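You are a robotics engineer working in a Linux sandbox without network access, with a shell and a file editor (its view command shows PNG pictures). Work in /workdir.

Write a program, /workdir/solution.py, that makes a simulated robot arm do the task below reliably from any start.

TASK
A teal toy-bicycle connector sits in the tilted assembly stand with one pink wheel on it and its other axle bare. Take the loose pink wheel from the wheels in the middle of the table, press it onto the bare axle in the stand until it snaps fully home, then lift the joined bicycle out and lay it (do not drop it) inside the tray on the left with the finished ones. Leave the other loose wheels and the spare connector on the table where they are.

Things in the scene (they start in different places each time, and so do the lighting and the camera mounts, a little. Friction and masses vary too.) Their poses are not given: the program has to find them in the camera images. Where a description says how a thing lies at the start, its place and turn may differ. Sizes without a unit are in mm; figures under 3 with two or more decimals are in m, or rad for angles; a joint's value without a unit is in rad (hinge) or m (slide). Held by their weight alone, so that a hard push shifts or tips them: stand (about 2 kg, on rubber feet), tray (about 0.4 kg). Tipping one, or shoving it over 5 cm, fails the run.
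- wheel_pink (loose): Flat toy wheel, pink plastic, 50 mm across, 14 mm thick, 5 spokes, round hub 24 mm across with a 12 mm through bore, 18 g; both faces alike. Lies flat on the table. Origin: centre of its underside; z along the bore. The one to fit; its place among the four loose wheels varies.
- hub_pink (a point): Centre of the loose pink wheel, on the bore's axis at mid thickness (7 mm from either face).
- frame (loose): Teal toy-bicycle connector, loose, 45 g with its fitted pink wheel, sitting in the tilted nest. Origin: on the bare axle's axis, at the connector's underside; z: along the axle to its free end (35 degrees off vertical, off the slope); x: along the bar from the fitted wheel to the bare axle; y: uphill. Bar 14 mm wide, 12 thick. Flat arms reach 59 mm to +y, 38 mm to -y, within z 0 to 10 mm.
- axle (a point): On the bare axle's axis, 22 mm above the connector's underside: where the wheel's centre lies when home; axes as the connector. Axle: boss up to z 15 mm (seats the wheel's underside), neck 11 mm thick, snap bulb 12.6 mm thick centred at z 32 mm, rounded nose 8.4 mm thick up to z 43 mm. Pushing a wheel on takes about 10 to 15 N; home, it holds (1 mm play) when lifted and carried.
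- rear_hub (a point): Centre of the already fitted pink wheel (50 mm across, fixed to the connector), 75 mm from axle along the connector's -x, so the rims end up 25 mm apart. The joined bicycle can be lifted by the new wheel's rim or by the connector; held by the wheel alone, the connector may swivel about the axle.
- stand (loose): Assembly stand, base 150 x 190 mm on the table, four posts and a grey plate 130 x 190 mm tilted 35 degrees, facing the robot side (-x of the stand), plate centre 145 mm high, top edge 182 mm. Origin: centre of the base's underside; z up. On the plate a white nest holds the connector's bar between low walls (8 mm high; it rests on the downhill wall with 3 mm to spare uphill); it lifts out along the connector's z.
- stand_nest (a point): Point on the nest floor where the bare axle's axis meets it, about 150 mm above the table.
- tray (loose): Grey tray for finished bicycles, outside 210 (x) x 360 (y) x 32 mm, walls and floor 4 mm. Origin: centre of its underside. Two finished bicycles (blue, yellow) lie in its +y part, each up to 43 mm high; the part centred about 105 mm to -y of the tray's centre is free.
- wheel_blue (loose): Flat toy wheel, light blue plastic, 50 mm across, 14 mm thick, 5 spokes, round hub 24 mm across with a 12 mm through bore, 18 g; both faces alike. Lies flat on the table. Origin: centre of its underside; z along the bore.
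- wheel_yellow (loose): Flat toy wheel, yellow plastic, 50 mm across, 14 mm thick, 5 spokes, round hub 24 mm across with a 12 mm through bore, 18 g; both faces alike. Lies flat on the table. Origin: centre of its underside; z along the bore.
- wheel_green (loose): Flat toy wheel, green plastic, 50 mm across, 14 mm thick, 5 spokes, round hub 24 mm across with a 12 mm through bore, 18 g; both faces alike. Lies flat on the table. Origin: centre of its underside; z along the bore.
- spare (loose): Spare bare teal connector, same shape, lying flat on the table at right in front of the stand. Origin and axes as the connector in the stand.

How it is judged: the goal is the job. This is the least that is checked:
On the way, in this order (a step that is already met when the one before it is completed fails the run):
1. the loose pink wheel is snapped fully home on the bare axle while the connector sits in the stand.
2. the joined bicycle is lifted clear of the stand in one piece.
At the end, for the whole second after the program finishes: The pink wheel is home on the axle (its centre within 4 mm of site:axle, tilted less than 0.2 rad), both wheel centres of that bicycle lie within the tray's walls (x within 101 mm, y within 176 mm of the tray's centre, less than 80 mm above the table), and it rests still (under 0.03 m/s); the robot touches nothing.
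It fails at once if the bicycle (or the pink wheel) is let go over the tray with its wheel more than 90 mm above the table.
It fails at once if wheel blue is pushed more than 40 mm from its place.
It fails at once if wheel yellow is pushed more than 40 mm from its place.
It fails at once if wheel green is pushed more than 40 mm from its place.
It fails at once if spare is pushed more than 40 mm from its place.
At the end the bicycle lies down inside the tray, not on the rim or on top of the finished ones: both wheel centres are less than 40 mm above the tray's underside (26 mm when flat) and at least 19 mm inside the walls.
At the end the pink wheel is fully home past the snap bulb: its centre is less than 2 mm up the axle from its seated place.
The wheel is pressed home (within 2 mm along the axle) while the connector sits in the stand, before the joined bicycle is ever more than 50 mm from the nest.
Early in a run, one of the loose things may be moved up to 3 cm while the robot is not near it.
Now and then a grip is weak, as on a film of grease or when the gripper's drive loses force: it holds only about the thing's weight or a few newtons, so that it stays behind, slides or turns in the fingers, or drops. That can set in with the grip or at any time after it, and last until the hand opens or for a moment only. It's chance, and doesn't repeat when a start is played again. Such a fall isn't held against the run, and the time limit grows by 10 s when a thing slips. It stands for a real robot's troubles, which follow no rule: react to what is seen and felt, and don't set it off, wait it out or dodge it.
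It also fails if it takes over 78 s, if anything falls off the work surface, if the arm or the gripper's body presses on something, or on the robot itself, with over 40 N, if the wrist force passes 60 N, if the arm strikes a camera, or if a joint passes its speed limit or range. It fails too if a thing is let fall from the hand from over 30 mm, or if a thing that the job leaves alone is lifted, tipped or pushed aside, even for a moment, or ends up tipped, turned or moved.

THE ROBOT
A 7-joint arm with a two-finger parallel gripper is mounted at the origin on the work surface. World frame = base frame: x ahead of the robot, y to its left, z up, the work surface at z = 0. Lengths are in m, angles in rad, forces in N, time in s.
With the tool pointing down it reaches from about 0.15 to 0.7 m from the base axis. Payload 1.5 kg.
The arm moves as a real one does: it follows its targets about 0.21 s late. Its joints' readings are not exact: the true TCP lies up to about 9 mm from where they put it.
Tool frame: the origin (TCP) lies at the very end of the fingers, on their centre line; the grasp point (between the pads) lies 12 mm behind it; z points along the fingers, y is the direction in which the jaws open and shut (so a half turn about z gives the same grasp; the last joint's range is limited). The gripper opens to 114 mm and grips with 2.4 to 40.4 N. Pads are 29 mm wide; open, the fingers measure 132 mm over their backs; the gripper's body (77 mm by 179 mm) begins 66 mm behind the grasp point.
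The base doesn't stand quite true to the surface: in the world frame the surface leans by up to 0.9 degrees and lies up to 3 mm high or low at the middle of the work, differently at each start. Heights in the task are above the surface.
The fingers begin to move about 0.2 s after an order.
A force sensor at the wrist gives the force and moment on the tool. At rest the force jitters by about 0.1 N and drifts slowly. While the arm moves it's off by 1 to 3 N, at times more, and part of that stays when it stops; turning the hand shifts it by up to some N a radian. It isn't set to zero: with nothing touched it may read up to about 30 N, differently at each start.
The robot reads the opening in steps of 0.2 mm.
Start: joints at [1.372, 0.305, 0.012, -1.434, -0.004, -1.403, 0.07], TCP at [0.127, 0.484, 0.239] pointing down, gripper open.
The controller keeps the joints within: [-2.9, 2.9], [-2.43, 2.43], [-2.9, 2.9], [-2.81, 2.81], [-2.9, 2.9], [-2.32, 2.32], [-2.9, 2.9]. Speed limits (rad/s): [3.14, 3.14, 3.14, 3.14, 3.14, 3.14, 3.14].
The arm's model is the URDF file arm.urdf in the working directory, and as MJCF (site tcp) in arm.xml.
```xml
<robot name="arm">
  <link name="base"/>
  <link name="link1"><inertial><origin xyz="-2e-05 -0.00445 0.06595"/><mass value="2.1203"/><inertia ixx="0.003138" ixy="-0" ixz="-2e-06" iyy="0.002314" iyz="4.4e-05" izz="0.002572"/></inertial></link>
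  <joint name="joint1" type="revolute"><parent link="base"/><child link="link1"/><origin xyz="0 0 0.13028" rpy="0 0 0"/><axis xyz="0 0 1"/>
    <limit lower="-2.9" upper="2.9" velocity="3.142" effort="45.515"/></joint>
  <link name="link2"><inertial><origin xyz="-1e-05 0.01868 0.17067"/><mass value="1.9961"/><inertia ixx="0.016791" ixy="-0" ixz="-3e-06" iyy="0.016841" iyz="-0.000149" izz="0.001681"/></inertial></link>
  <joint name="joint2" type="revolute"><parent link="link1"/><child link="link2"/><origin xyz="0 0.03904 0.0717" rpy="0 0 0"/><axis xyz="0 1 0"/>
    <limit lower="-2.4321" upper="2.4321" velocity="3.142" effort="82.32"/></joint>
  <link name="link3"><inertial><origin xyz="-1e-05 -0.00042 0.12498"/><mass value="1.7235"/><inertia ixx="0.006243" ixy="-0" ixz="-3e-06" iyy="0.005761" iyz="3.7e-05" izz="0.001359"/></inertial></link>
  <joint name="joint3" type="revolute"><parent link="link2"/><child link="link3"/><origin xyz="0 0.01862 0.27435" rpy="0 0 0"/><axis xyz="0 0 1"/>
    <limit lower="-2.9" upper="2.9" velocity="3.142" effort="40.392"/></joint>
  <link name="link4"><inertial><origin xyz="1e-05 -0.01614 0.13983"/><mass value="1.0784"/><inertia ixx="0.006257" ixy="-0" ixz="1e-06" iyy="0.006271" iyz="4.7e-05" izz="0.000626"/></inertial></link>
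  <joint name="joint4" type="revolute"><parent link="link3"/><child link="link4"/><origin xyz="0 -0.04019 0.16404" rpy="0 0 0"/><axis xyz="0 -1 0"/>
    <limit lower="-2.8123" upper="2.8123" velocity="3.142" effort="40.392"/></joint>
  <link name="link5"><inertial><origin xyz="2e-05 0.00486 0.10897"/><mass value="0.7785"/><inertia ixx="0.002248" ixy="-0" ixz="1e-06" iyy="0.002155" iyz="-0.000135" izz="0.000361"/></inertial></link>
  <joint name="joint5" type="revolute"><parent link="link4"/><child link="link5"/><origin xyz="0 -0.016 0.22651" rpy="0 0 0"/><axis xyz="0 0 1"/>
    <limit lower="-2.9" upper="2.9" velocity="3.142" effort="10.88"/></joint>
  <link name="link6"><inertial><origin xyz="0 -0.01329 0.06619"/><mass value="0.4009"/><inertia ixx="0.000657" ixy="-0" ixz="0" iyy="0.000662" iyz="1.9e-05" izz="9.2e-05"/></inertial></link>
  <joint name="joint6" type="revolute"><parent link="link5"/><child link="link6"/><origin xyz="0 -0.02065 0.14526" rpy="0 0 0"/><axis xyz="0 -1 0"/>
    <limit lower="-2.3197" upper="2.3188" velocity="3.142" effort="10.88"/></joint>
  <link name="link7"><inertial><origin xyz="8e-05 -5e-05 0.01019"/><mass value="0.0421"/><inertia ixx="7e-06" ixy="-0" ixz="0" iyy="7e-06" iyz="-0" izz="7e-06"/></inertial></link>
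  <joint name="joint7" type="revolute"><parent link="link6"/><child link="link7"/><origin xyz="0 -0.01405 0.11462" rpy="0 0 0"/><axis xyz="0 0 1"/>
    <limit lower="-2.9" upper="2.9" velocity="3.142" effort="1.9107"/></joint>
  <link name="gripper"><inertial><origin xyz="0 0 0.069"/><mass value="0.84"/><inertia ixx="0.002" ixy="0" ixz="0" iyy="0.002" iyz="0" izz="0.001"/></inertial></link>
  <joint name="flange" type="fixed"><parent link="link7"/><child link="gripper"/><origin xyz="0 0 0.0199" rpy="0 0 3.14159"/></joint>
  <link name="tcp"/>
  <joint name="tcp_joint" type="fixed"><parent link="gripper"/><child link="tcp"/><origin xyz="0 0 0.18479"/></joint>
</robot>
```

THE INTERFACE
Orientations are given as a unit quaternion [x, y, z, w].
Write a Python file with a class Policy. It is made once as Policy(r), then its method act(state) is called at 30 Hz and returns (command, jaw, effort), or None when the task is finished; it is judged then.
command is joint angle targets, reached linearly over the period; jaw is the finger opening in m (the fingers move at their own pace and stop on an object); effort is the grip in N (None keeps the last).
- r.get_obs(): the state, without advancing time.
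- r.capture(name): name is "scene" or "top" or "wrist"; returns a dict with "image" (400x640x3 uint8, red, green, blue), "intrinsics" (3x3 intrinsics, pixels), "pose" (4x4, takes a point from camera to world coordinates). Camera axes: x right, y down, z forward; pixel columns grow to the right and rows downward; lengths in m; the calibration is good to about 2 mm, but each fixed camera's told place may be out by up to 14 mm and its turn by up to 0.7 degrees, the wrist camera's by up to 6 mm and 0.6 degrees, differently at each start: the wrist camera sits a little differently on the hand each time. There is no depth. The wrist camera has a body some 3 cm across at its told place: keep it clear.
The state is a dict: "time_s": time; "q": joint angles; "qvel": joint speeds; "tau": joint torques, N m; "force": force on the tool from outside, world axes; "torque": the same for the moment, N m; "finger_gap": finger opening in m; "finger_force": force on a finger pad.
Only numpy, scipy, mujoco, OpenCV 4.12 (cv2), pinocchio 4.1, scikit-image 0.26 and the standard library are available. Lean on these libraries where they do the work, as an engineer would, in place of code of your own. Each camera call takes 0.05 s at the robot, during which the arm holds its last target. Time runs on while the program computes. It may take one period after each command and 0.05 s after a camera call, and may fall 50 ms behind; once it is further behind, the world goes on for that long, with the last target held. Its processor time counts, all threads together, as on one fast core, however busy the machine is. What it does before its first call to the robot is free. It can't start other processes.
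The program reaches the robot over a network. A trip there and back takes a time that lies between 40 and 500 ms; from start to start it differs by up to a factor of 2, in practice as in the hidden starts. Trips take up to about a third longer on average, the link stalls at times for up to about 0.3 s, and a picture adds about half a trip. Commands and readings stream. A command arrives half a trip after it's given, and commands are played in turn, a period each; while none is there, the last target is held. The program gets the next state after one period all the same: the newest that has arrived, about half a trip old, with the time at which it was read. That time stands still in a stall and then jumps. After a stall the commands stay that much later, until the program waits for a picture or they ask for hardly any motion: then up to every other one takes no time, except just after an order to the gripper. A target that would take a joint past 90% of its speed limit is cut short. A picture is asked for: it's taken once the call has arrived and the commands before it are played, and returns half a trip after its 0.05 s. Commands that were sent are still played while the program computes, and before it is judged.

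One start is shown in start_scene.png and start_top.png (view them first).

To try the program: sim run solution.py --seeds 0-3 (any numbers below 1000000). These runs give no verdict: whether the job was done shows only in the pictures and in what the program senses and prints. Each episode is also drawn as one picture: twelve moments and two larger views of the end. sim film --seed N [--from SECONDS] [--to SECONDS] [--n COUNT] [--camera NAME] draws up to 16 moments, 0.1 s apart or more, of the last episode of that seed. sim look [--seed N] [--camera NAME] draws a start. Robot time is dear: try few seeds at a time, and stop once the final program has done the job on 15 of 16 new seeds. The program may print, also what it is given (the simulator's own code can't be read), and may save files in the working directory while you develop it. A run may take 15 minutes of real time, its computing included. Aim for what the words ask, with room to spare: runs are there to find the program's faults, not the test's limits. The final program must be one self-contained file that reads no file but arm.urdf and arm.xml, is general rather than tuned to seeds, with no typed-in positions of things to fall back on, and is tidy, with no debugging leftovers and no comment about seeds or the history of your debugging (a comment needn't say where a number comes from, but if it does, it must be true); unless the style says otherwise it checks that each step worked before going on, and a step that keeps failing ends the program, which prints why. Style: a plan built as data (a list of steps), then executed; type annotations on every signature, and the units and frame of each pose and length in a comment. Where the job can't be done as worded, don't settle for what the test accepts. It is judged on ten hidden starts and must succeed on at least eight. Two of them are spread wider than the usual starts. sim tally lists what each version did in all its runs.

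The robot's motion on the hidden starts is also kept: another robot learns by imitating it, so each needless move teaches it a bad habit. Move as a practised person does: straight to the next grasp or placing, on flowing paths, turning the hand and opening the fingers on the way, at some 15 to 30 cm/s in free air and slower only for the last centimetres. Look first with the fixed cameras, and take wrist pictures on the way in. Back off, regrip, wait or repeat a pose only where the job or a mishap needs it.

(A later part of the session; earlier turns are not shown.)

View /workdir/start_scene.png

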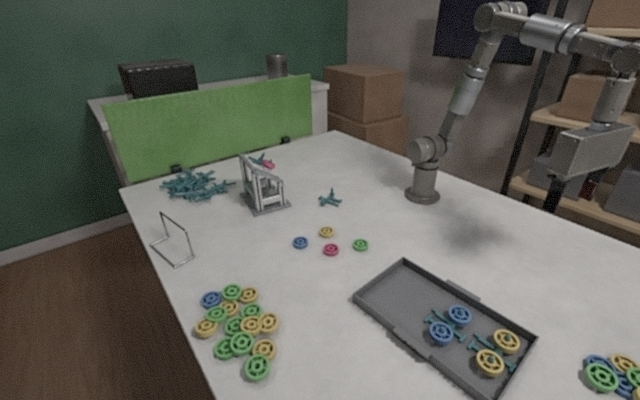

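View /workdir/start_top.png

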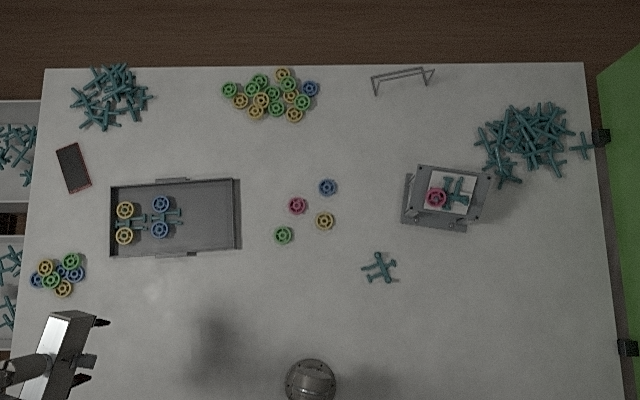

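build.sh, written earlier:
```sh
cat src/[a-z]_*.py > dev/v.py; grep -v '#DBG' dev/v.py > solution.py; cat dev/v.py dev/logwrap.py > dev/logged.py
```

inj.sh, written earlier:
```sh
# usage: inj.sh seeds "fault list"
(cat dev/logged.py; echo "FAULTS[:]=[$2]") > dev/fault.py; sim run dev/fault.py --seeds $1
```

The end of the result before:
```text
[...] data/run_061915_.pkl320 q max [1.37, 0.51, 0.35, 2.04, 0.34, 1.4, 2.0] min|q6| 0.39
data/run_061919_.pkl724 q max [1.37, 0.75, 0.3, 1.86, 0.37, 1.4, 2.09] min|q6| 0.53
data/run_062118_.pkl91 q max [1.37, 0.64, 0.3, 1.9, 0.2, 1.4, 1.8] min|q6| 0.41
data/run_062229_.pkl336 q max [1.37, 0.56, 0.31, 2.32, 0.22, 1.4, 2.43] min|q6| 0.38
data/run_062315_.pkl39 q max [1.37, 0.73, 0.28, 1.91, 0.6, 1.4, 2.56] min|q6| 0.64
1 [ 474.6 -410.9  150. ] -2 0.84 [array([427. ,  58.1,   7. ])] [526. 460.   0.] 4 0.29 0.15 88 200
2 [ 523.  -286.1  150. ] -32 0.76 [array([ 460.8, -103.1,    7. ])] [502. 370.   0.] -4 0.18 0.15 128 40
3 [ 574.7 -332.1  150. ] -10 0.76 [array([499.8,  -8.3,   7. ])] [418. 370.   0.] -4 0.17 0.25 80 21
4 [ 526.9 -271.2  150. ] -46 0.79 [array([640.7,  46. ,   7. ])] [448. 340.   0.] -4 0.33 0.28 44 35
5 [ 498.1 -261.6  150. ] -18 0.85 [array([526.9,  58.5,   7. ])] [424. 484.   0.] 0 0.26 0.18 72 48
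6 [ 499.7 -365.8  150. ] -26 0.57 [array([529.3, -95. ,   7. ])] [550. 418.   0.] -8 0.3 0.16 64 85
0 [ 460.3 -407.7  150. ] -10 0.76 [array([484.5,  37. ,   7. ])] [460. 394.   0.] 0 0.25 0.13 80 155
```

```bash
cd /workdir; cat > dev/t6.py <<'E'
from show import *
import time
S=[pickle.load(open(f,'rb')) for f in sorted(glob.glob('data/start*'))];c=S[1]['top']
ps=[Picture(cv2.imread(f'pics/look_{k}.png')[...,::-1].copy(),c['intrinsics'],c['pose']) for k in range(1,7)]
for f in sorted(glob.glob('data/run_*'))[-6:]:
    c=load(f)[1][0];ps.append(Picture(c['image'],c['intrinsics'],c['pose']))
ims=[]
for p in ps:
    T,sc=find_tray(p,shift(.4,.4),.4,np.radians(np.arange(-36,37,4)),.006)
    im=cv2.resize(p.image[...,::-1],None,fx=2.5,fy=2.5,interpolation=cv2.INTER_CUBIC)
    uv=p.project(apply(T,np.array([(1,1,1),(1,-1,1),(-1,-1,1),(-1,1,1)])*(.105,.18,.032)))
    cv2.polylines(im,[((uv+.5)*2.5).astype('int32')],True,(0,255,255));ims.append(cv2.putText(im[300:720,100:720].copy(),'%.2f'%sc,(5,20),0,.7,(0,255,255)))
cv2.imwrite('/tmp/a.png',np.vstack([np.hstack(ims[i:i+3]) for i in range(0,12,3)]))
E
python dev/t6.py
```

View /tmp/a.png

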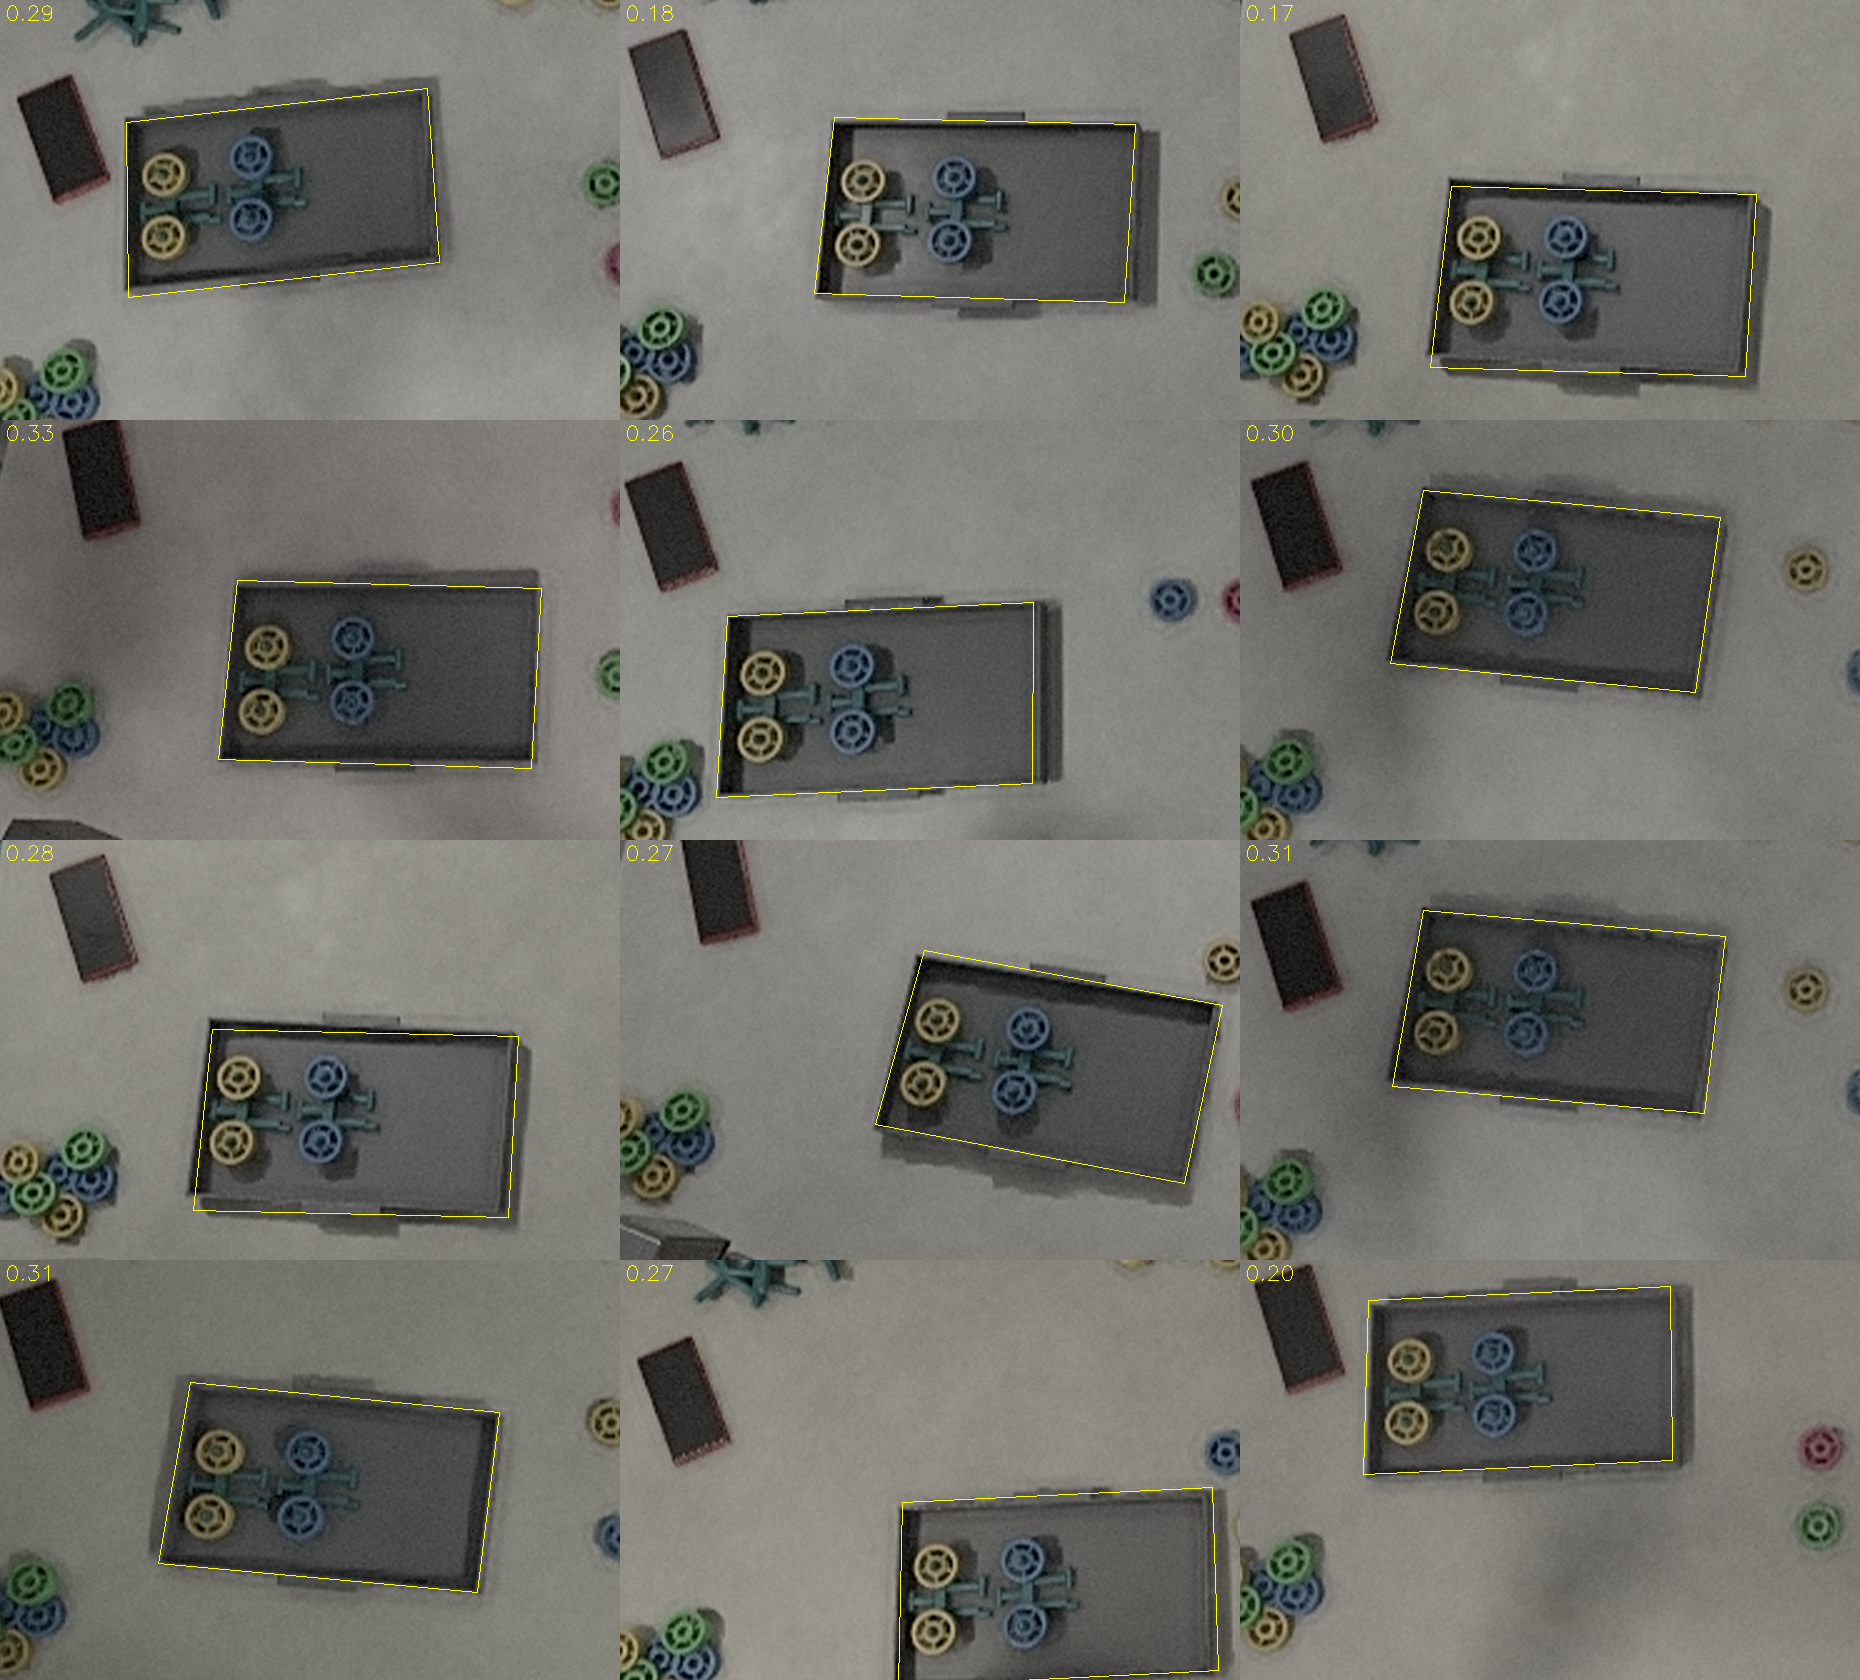

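```bash
cd /workdir; cat > dev/t7.py <<'E'
from show import *
def pic(c,X):
    T=c['pose']@np.linalg.inv(X['told']);return Picture(c['image'],c['intrinsics'],T@X['mount'],T)
ims=[]
for f in sorted(glob.glob('data/run_*'))[4:]:
    L,P,X=load(f)
    if '062315' in f or len(P)<7: continue
    p=pic(P[-2],X);T=X['tray']
    if '0619' in f: pass
    xs,ys=np.meshgrid(np.arange(-140,140,.5)*1e-3,np.arange(-130,-230,-.5)*1e-3)
    uv=p.project(apply(T,np.stack([xs,ys,0*xs+.032],-1))).astype('float32')
    im=cv2.remap(p.image[...,::-1].copy(),uv,None,cv2.INTER_CUBIC)
    for x in (70,490): cv2.drawMarker(im,(x,100),(0,255,255),0,8)
    ims.append(cv2.putText(im,f[9:15],(5,190),0,.5,(0,0,255)))
while len(ims)%2:ims.append(ims[0]*0)
cv2.imwrite('/tmp/a.png',cv2.resize(np.vstack([np.hstack(ims[i:i+2]) for i in range(0,len(ims),2)]),None,fx=1.6,fy=1.6))
E
python dev/t7.py
```

View /tmp/a.png

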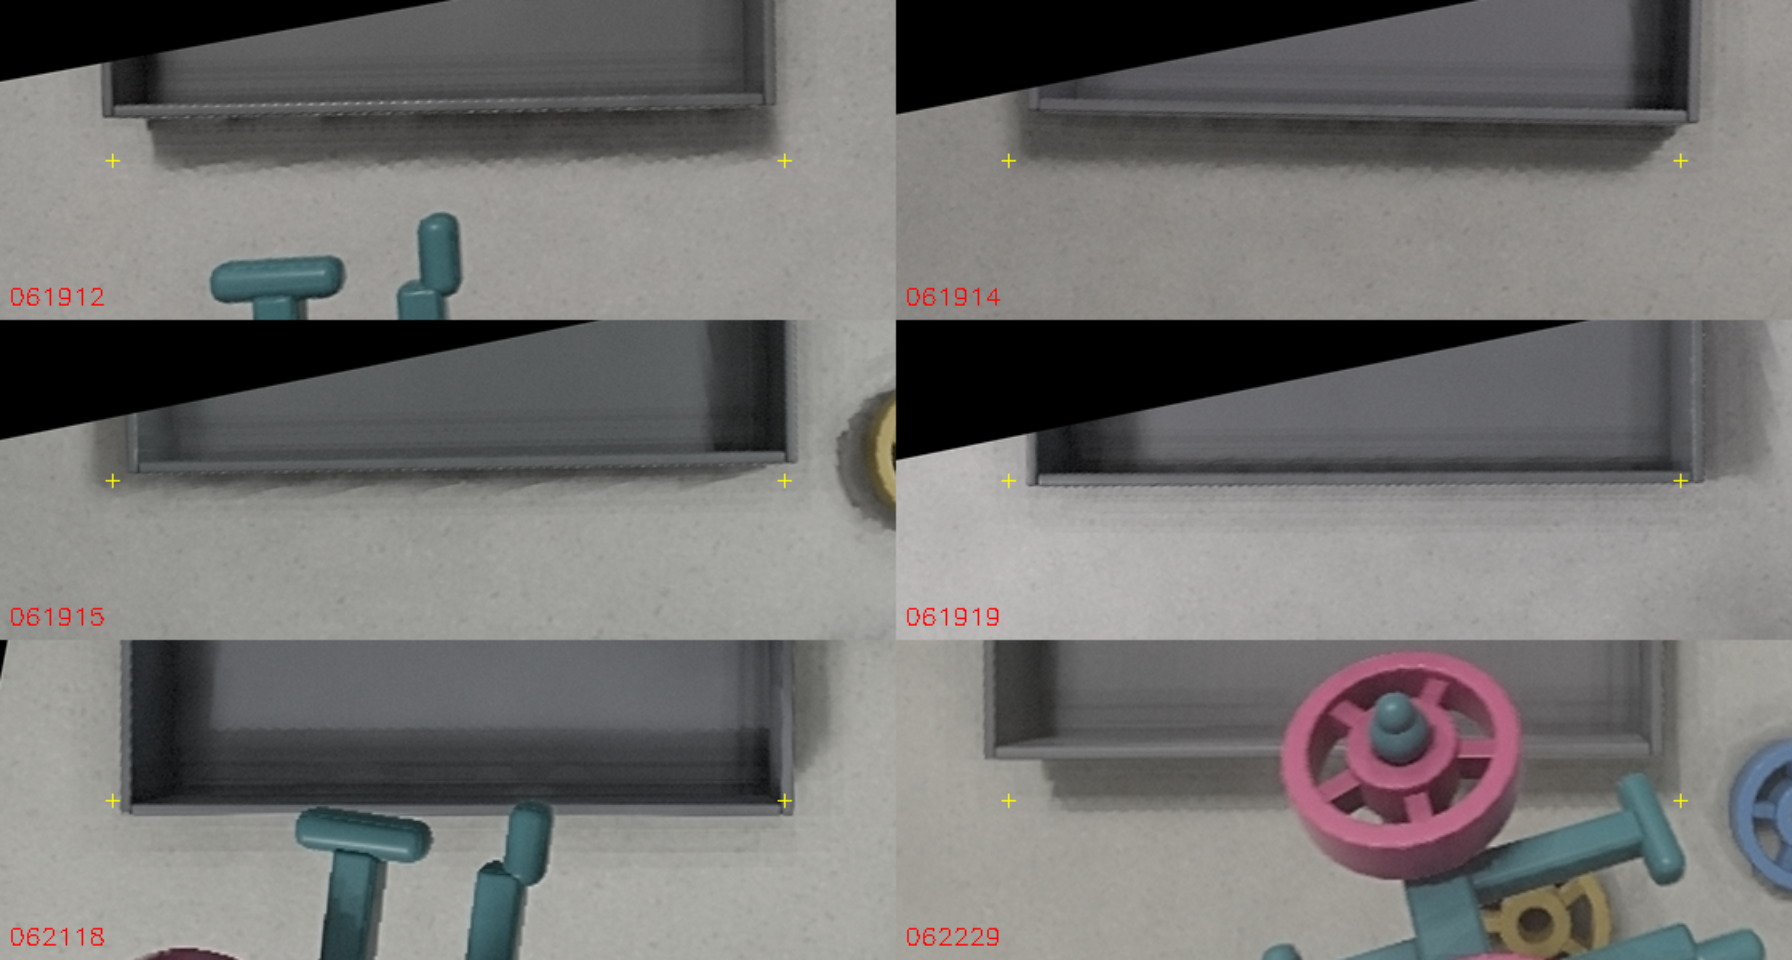

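```bash
cd /workdir; cat >> src/c_vision.py <<'E'
def refine_tray(picture: Picture, tray: Array, hidden: Array) -> Array:
    """Tray pose (world) set true to the rim of its free end.  The rim shows as two sharp lines,
    which tells it from the soft edge of the shadow that can mislead find_tray."""
    step = 0.5 * MM
    across = np.arange(-20 * MM, 45 * MM, step)
    grid = np.stack([*np.meshgrid(np.linspace(-0.085, 0.085, 60), across),
                     np.full((len(across), 60), TRAY_HEIGHT)], -1)
    best, best_score = tray, 0.0
    for end in tray @ shift(y=-TRAY_HALF[1]) @ spins(np.arange(-4, 4.1, 0.4)):
        pixels = picture.project(apply(end, grid))
        seen = is_clear(hidden, pixels)
        rises = np.diff(np.log(5 - picture.sample("dark", pixels)), axis=0) * (seen[1:] & seen[:-1])
        rise = rises.mean(axis=1)
        sharp = gaussian_filter1d(np.abs(rise - gaussian_filter1d(rise, 3)), 1)
        wall = round(TRAY_WALL / step) - 1
        score = sharp[:-wall] * sharp[wall:]
        if score.max() > best_score:
            best, best_score = end @ shift(y=across[score.argmax()] + TRAY_HALF[1]), score.max()
    return best


E
PYTHONPATH=dev python - <<'E'
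from ed import *
between(J,"        guess = shift(z=self.table",'        print("tray"','''        hidden = cv2.dilate(hidden, np.ones((9, 9), np.uint8))
        guess = shift(z=self.table - self.tray[2, 3]) @ self.tray
        tray, contrast = find_tray(picture, guess, 0.066, np.radians(np.arange(-9, 10, 1.5)), 3 * MM, hidden)
''')
sub(J,"        self.tray = tray\n","        self.tray = refine_tray(picture, tray, hidden)\n        print('  refined',relative(tray,self.tray)[:3,3]*1e3)  #DBG\n")
sub('dev/t7.py',"    if '0619' in f: pass\n","    import time;t=time.time();T=refine_tray(p,T,cv2.dilate((p.hsv[...,1]>70).astype('uint8'),np.ones((9,9))));print(time.time()-t)\n")
E
sh build.sh; python dev/t7.py
```

View /tmp/a.png

```text
0.02950429916381836
0.02470254898071289
0.024543285369873047
0.025396108627319336
0.024899005889892578
0.03358006477355957
```

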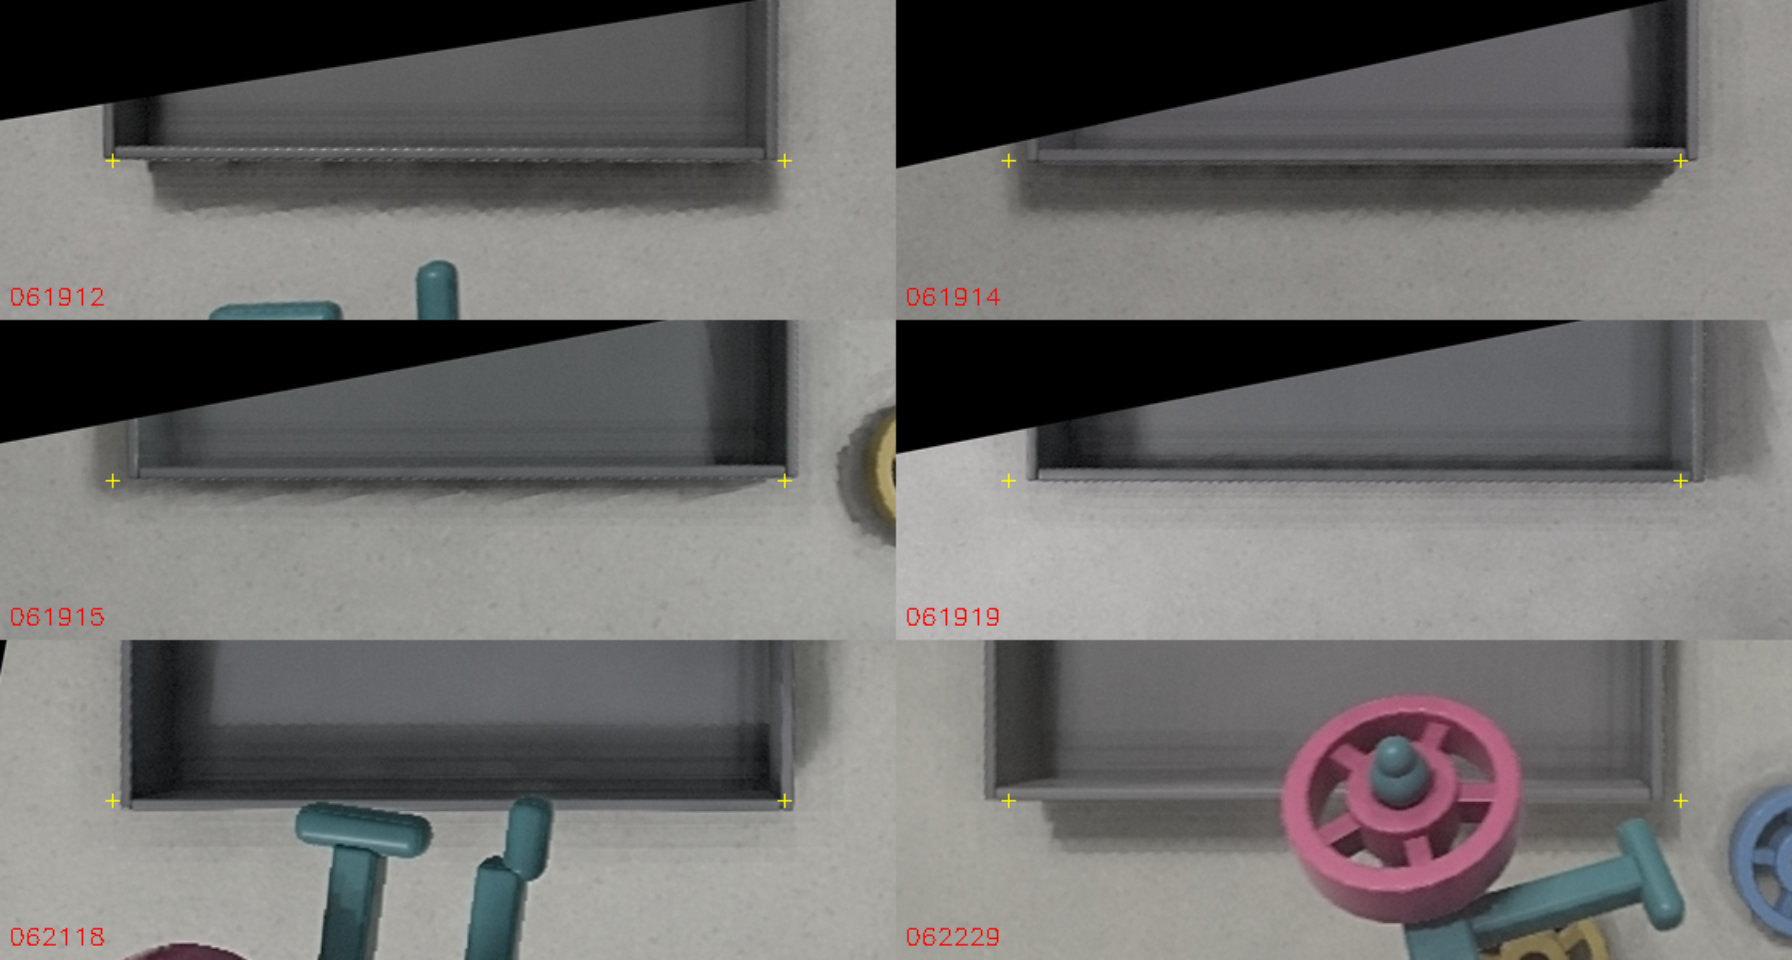

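```bash
cd /workdir; PYTHONPATH=dev python - <<'E'
from ed import *
sub(C,"np.arange(-20 * MM, 45 * MM, step)","np.arange(-30 * MM, 45 * MM, step)")
sub(J,"-TRAY_HALF[1] - 0.025, 0))","-TRAY_HALF[1] - 0.035, 0))")
between(J,"# Connector frame: the wheel's turn","\n\nclass Job","")
sub(J,"RESTING_ROLLS =","MAX_TWIST = 1.85                     # rad from the arm's bearing to the hand's x axis at the stand\nRESTING_ROLLS =")
sub(J,"    def tool_on_axle(",'''    def wheel_on_axle(self, z: float, x: float = 0.0, y: float = 0.0) -> Array:
        """Pose (world) for the held wheel at (x, y, z) (m) in the connector frame.

        As far as the last joint allows, the jaws go across the bar and the camera over it: the
        connector swings downhill once it is lifted, and so comes to hang along the jaws' travel.
        """
        twist = heading(-self.connector[:3, 0]) - heading(self.connector[:3, 3])
        return self.connector @ shift(x, y, z) @ turn("Z", np.pi - max(0.0, twist - MAX_TWIST))

    def tool_on_axle(''')
sub(J,"self.connector @ shift(x, 0, z) @ PRESS_TURN @ np","self.wheel_on_axle(z, x) @ np")
sub(J,"plate @ shift(x, y) @ PRESS_TURN","self.wheel_on_axle(SEAT_Z, x, y)")
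sub(J,"heading(-self.connector[:3, 0]))\n        yield","heading(self.wheel_on_axle(0)[:3, 0]))\n        yield")
E
sh build.sh; sh inj.sh 10 "('carry',45,'open')";  sh inj.sh 1 "('line up',78,'open')"
```

```text
seed 10: ran (26.12 s, 0.22 s of it while the program computed)
  peaks (forces smoothed over 0.04 s; joint_speed as a share of its limit): {'wrist_N': 21.42, 'joint_speed': 0.41}
  printed:
      0.6 s  survey: done
      5.1 s  pick wheel: done
      held 1.0 [-0.5 -0.2 -2.7] 0.9
      conn 0.94 [-0.5  0.2 -5.4]
      held 0.98 [-0.8 -0.2 -2.3] 1.0
      conn 0.97 [-0.   0.3  0.2]
      8.7 s  line up: done
    pressed 16.373895784064487 -2.5378023292748146
     11.3 s  press: done
    INJECT ('carry', 45, 'open') 12.7667
     13.6 s  carry: the bicycle slipped out of the fingers
    bike 0.96 0.92 2
      held 0.97 [-0.8 -0.2 -1.5] 1.2
    swivel -28.00295797679454 0.20795231430154099 [-0.8 -0.2 -1.5] 1.1901253552728253
    tray [560.3 446.3  -1.4] [564.  437.5  -1.4] [4. 4.] 0.11055310815572739
      refined [-2.6  5.5  0. ]
     20.4 s  carry: done
    landed -0.14926686671631884 3.3537805831370022 62.79999999999818 [-0.1  0.  -1.9]
     23.7 s  lay: done
    bike 0.76 0.89 2
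    final [[-38.2 -93.1  27.1]
     [ 36.8 -92.5  25. ]] 1.6076494727768456 level -0.38832177671347967
     24.8 s  confirm: done
    saved data/run_062718_.pkl39
seed 10 drawn, picture: /workdir/pics/film_15_10.png
1 run
seed 1: ran (22.01 s, 0.17 s of it while the program computed)
  peaks (forces smoothed over 0.04 s; joint_speed as a share of its limit): {'wrist_N': 3.24, 'joint_speed': 0.56}
  printed:
      0.6 s  survey: done
      4.8 s  pick wheel: done
      held 1.0 [ 0.  -0.2 -3.1] 1.4
      conn 0.95 [-0.3 -0.1 -4.3]
    INJECT ('line up', 78, 'open') 7.6
      8.3 s  line up: the wheel slipped out of the fingers
     13.0 s  pick wheel: the wrist camera does not see the loose wheel
     16.2 s  pick wheel: no camera sees the loose wheel
     17.6 s  pick wheel: no camera sees the loose wheel
     19.1 s  pick wheel: no camera sees the loose wheel
     20.6 s  pick wheel: no camera sees the loose wheel
    Stopped: 'pick wheel' keeps failing, last because no camera sees the loose wheel.
    saved data/run_062809_.pkl125
seed 1 drawn, picture: /workdir/pics/film_16_1.png
1 run
```

```bash
cd /workdir; python - <<'E'
import sys;sys.path.insert(0,'dev')
from show import *
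L,P,X=load('data/run_062718_.pkl39');Ps=P[-2:]
L,P,X=load('data/run_062809_.pkl125');Ps+=P[4:14]
sheet(Ps)
E
```

View /tmp/a.png

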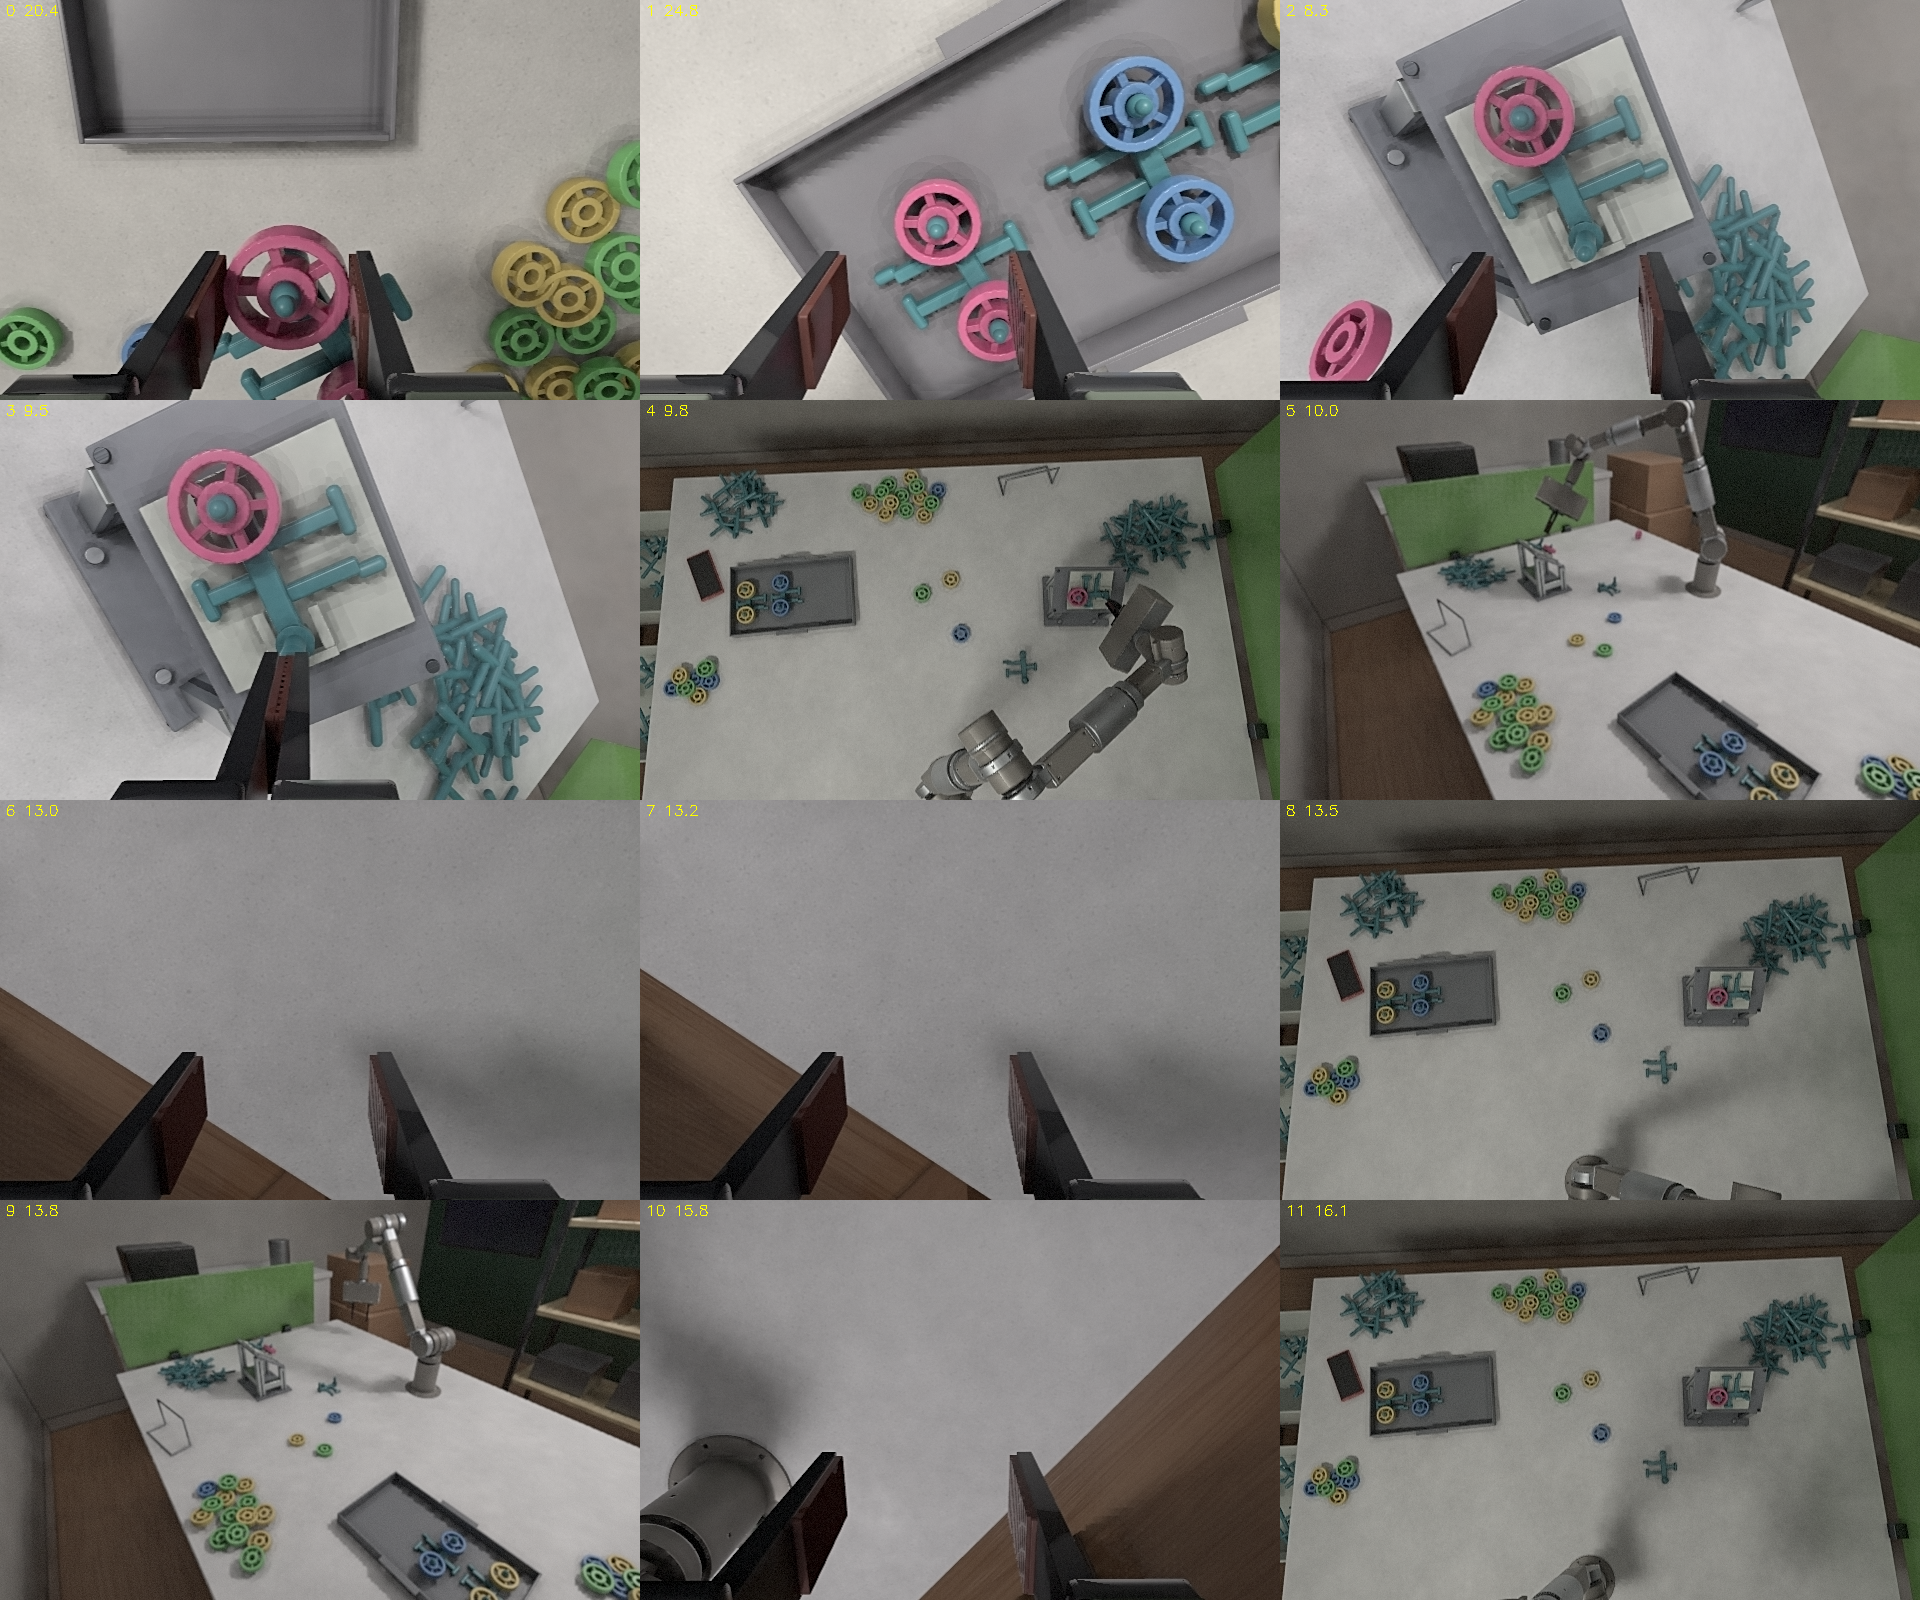

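```bash
cd /workdir; PYTHONPATH=dev python - <<'E'
from ed import *
sub(J,'''that the fingers, and the held wheel, cover."""''','''that the hand, and the held wheel, cover."""''')
sub(J,"        return picture.cover(apply(picture.tool, body) for body in bodies)\n","        mask = picture.cover(apply(picture.tool, body) for body in bodies)\n        mask[-28:] = 1  # the fingers' rail\n        return mask\n")
sub(J,"elif 0.15 < np.hypot(*centre[:2]) < REACH:","elif centre[0] > 0 and 0.18 < np.hypot(*centre[:2]) < REACH:")
sub(J,'''        grasp, room = self.choose_grasp(wheel, clutter, heading(arm.target[:3, 0]))
        if room < MM:
            raise Mishap("there is no room for the fingers round the bicycle''','''        across_bar = found[:3, 1] * np.sign(found[:3, 1] @ arm.target[:3, 0])
        grasp, room = self.choose_grasp(wheel, clutter, heading(across_bar))
        if room < MM:
            raise Mishap("there is no room for the fingers round the bicycle''')
E
sh build.sh; sh inj.sh 1,11,12 "('carry',42,'open')"
```

```text
seed 1: ran (25.69 s, 0.39 s of it while the program computed)
  peaks (forces smoothed over 0.04 s; joint_speed as a share of its limit): {'wrist_N': 19.65, 'joint_speed': 0.4}
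  printed:
      0.6 s  survey: done
      4.8 s  pick wheel: done
      held 1.0 [-0.  -0.2 -3. ] 1.3
      conn 0.94 [-0.2 -0.2 -3.9]
      held 0.99 [-0.2 -0.2 -2.6] 1.5
      conn 0.89 [-0.   0.3 -0.3]
      8.6 s  line up: done
    pressed 16.065109078367197 -2.344005923135724
     11.4 s  press: done
    INJECT ('carry', 42, 'open') 12.75
     13.5 s  carry: the bicycle slipped out of the fingers
    bike 0.99 0.92 2
      held 0.98 [ 0.4 -0.3 -2.6] 0.6
    swivel 90.00388564613337 0.5541326623213919 [ 0.4 -0.3 -2.6] 0.6103178654317925
    tray [535.4 447.   -3.4] [541.4 447.4  -3.4] [4. 4.] 0.07983504980802536
      refined [-0.  6.  0.]
     20.1 s  carry: done
    landed -1.4060081223689729 3.3719714101554987 -4.1983321795318423e-13 [-0.1  0.   0.7]
     23.2 s  lay: done
    bike 1.0 0.87 2
    final [[  37.2 -114.    23.4]
     [ -37.6 -108.3   25.9]] 2.050207356751195 level -6.001215190908741
     24.3 s  confirm: done
    saved data/run_062943_.pkl125
seed 11: ran (24.39 s, 0.37 s of it while the program computed)
  peaks (forces smoothed over 0.04 s; joint_speed as a share of its limit): {'wrist_N': 24.36, 'joint_speed': 0.29}
  printed:
      0.6 s  survey: done
      4.9 s  pick wheel: done
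      held 0.93 [-0.1 -0.1 -4.1] 0.5
      conn 0.86 [ 0.6  0.7 -5.8]
      held 0.96 [-0.3 -0.2 -3.7] 0.9
      conn 0.94 [-1.  -1.   1.4]
      8.6 s  line up: done
    pressed 17.328768914139484 -2.68002388341055
     10.9 s  press: done
    INJECT ('carry', 42, 'open') 12.25
     12.9 s  carry: the bicycle slipped out of the fingers
    bike 1.0 0.86 2
      held 0.94 [ 0.7 -0.4 -2.9] 0.8
    swivel 92.00435493471484 0.5451820775082237 [ 0.7 -0.4 -2.9] 0.849356175248265
    tray [522.6 391.3  -9.7] [513.6 397.3  -9.7] [0. 0.] 0.12120243906974792
      refined [ 3.8 -0.   0. ]
     19.0 s  carry: done
    landed 0.9748616714062973 4.195537018277112 0.7999999999992505 [-0.  -0.1  0.2]
     21.9 s  lay: done
    bike 0.96 0.83 2
    final [[  37.9 -113.6   29.5]
     [ -37.  -117.3   29.7]] 1.5602496130356787 level -6.2204165334459365
     23.0 s  confirm: done
    saved data/run_062940_.pkl705
seed 12: ran (25.22 s, 0.35 s of it while the program computed)
  peaks (forces smoothed over 0.04 s; joint_speed as a share of its limit): {'wrist_N': 22.29, 'joint_speed': 0.52}
  printed:
      0.8 s  survey: done
      5.7 s  pick wheel: done
      held 0.92 [-0.   0.2 -2.5] 0.6
      conn 0.86 [-0.6 -0.2  0.6]
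      held 0.91 [-0.1  0.2 -2.5] 0.5
      conn 0.94 [-0.2  0.5  0.4]
      8.8 s  line up: done
    pressed 16.229767712651405 -2.224860604302277
     11.2 s  press: done
    INJECT ('carry', 42, 'open') 12.5417
      held 0.08 [ 0.4  0.4 -2.5] 1.8
     13.6 s  carry: the wheel is not seen in the fingers
    bike 1.0 0.84 2
      held 0.97 [-0.3  0.1 -2.9] 0.3
    swivel 133.9993753873806 0.9734606491891962 [-0.3  0.1 -2.9] 0.34950191713322515
    tray [517.8 327.8  -2.2] [532.2 322.7  -2.2] [-8.  -6.5] 0.04981004446744919
      refined [0.  1.5 0. ]
     19.2 s  carry: done
    landed -0.6956255151572693 3.2762127120974602 45.49999999999941 [0. 0. 0.]
     22.6 s  lay: done
    bike 1.0 0.86 1
    final [[  37.2 -114.8   25.6]
     [ -37.8 -117.3   26. ]] 1.419660430059716 level -2.542869111205836
     23.8 s  confirm: done
    saved data/run_062933_.pkl684
seed 1 drawn, picture: /workdir/pics/film_19_1.png
seed 11 drawn, picture: /workdir/pics/film_19_11.png
seed 12 drawn, picture: /workdir/pics/film_19_12.png
3 run
```

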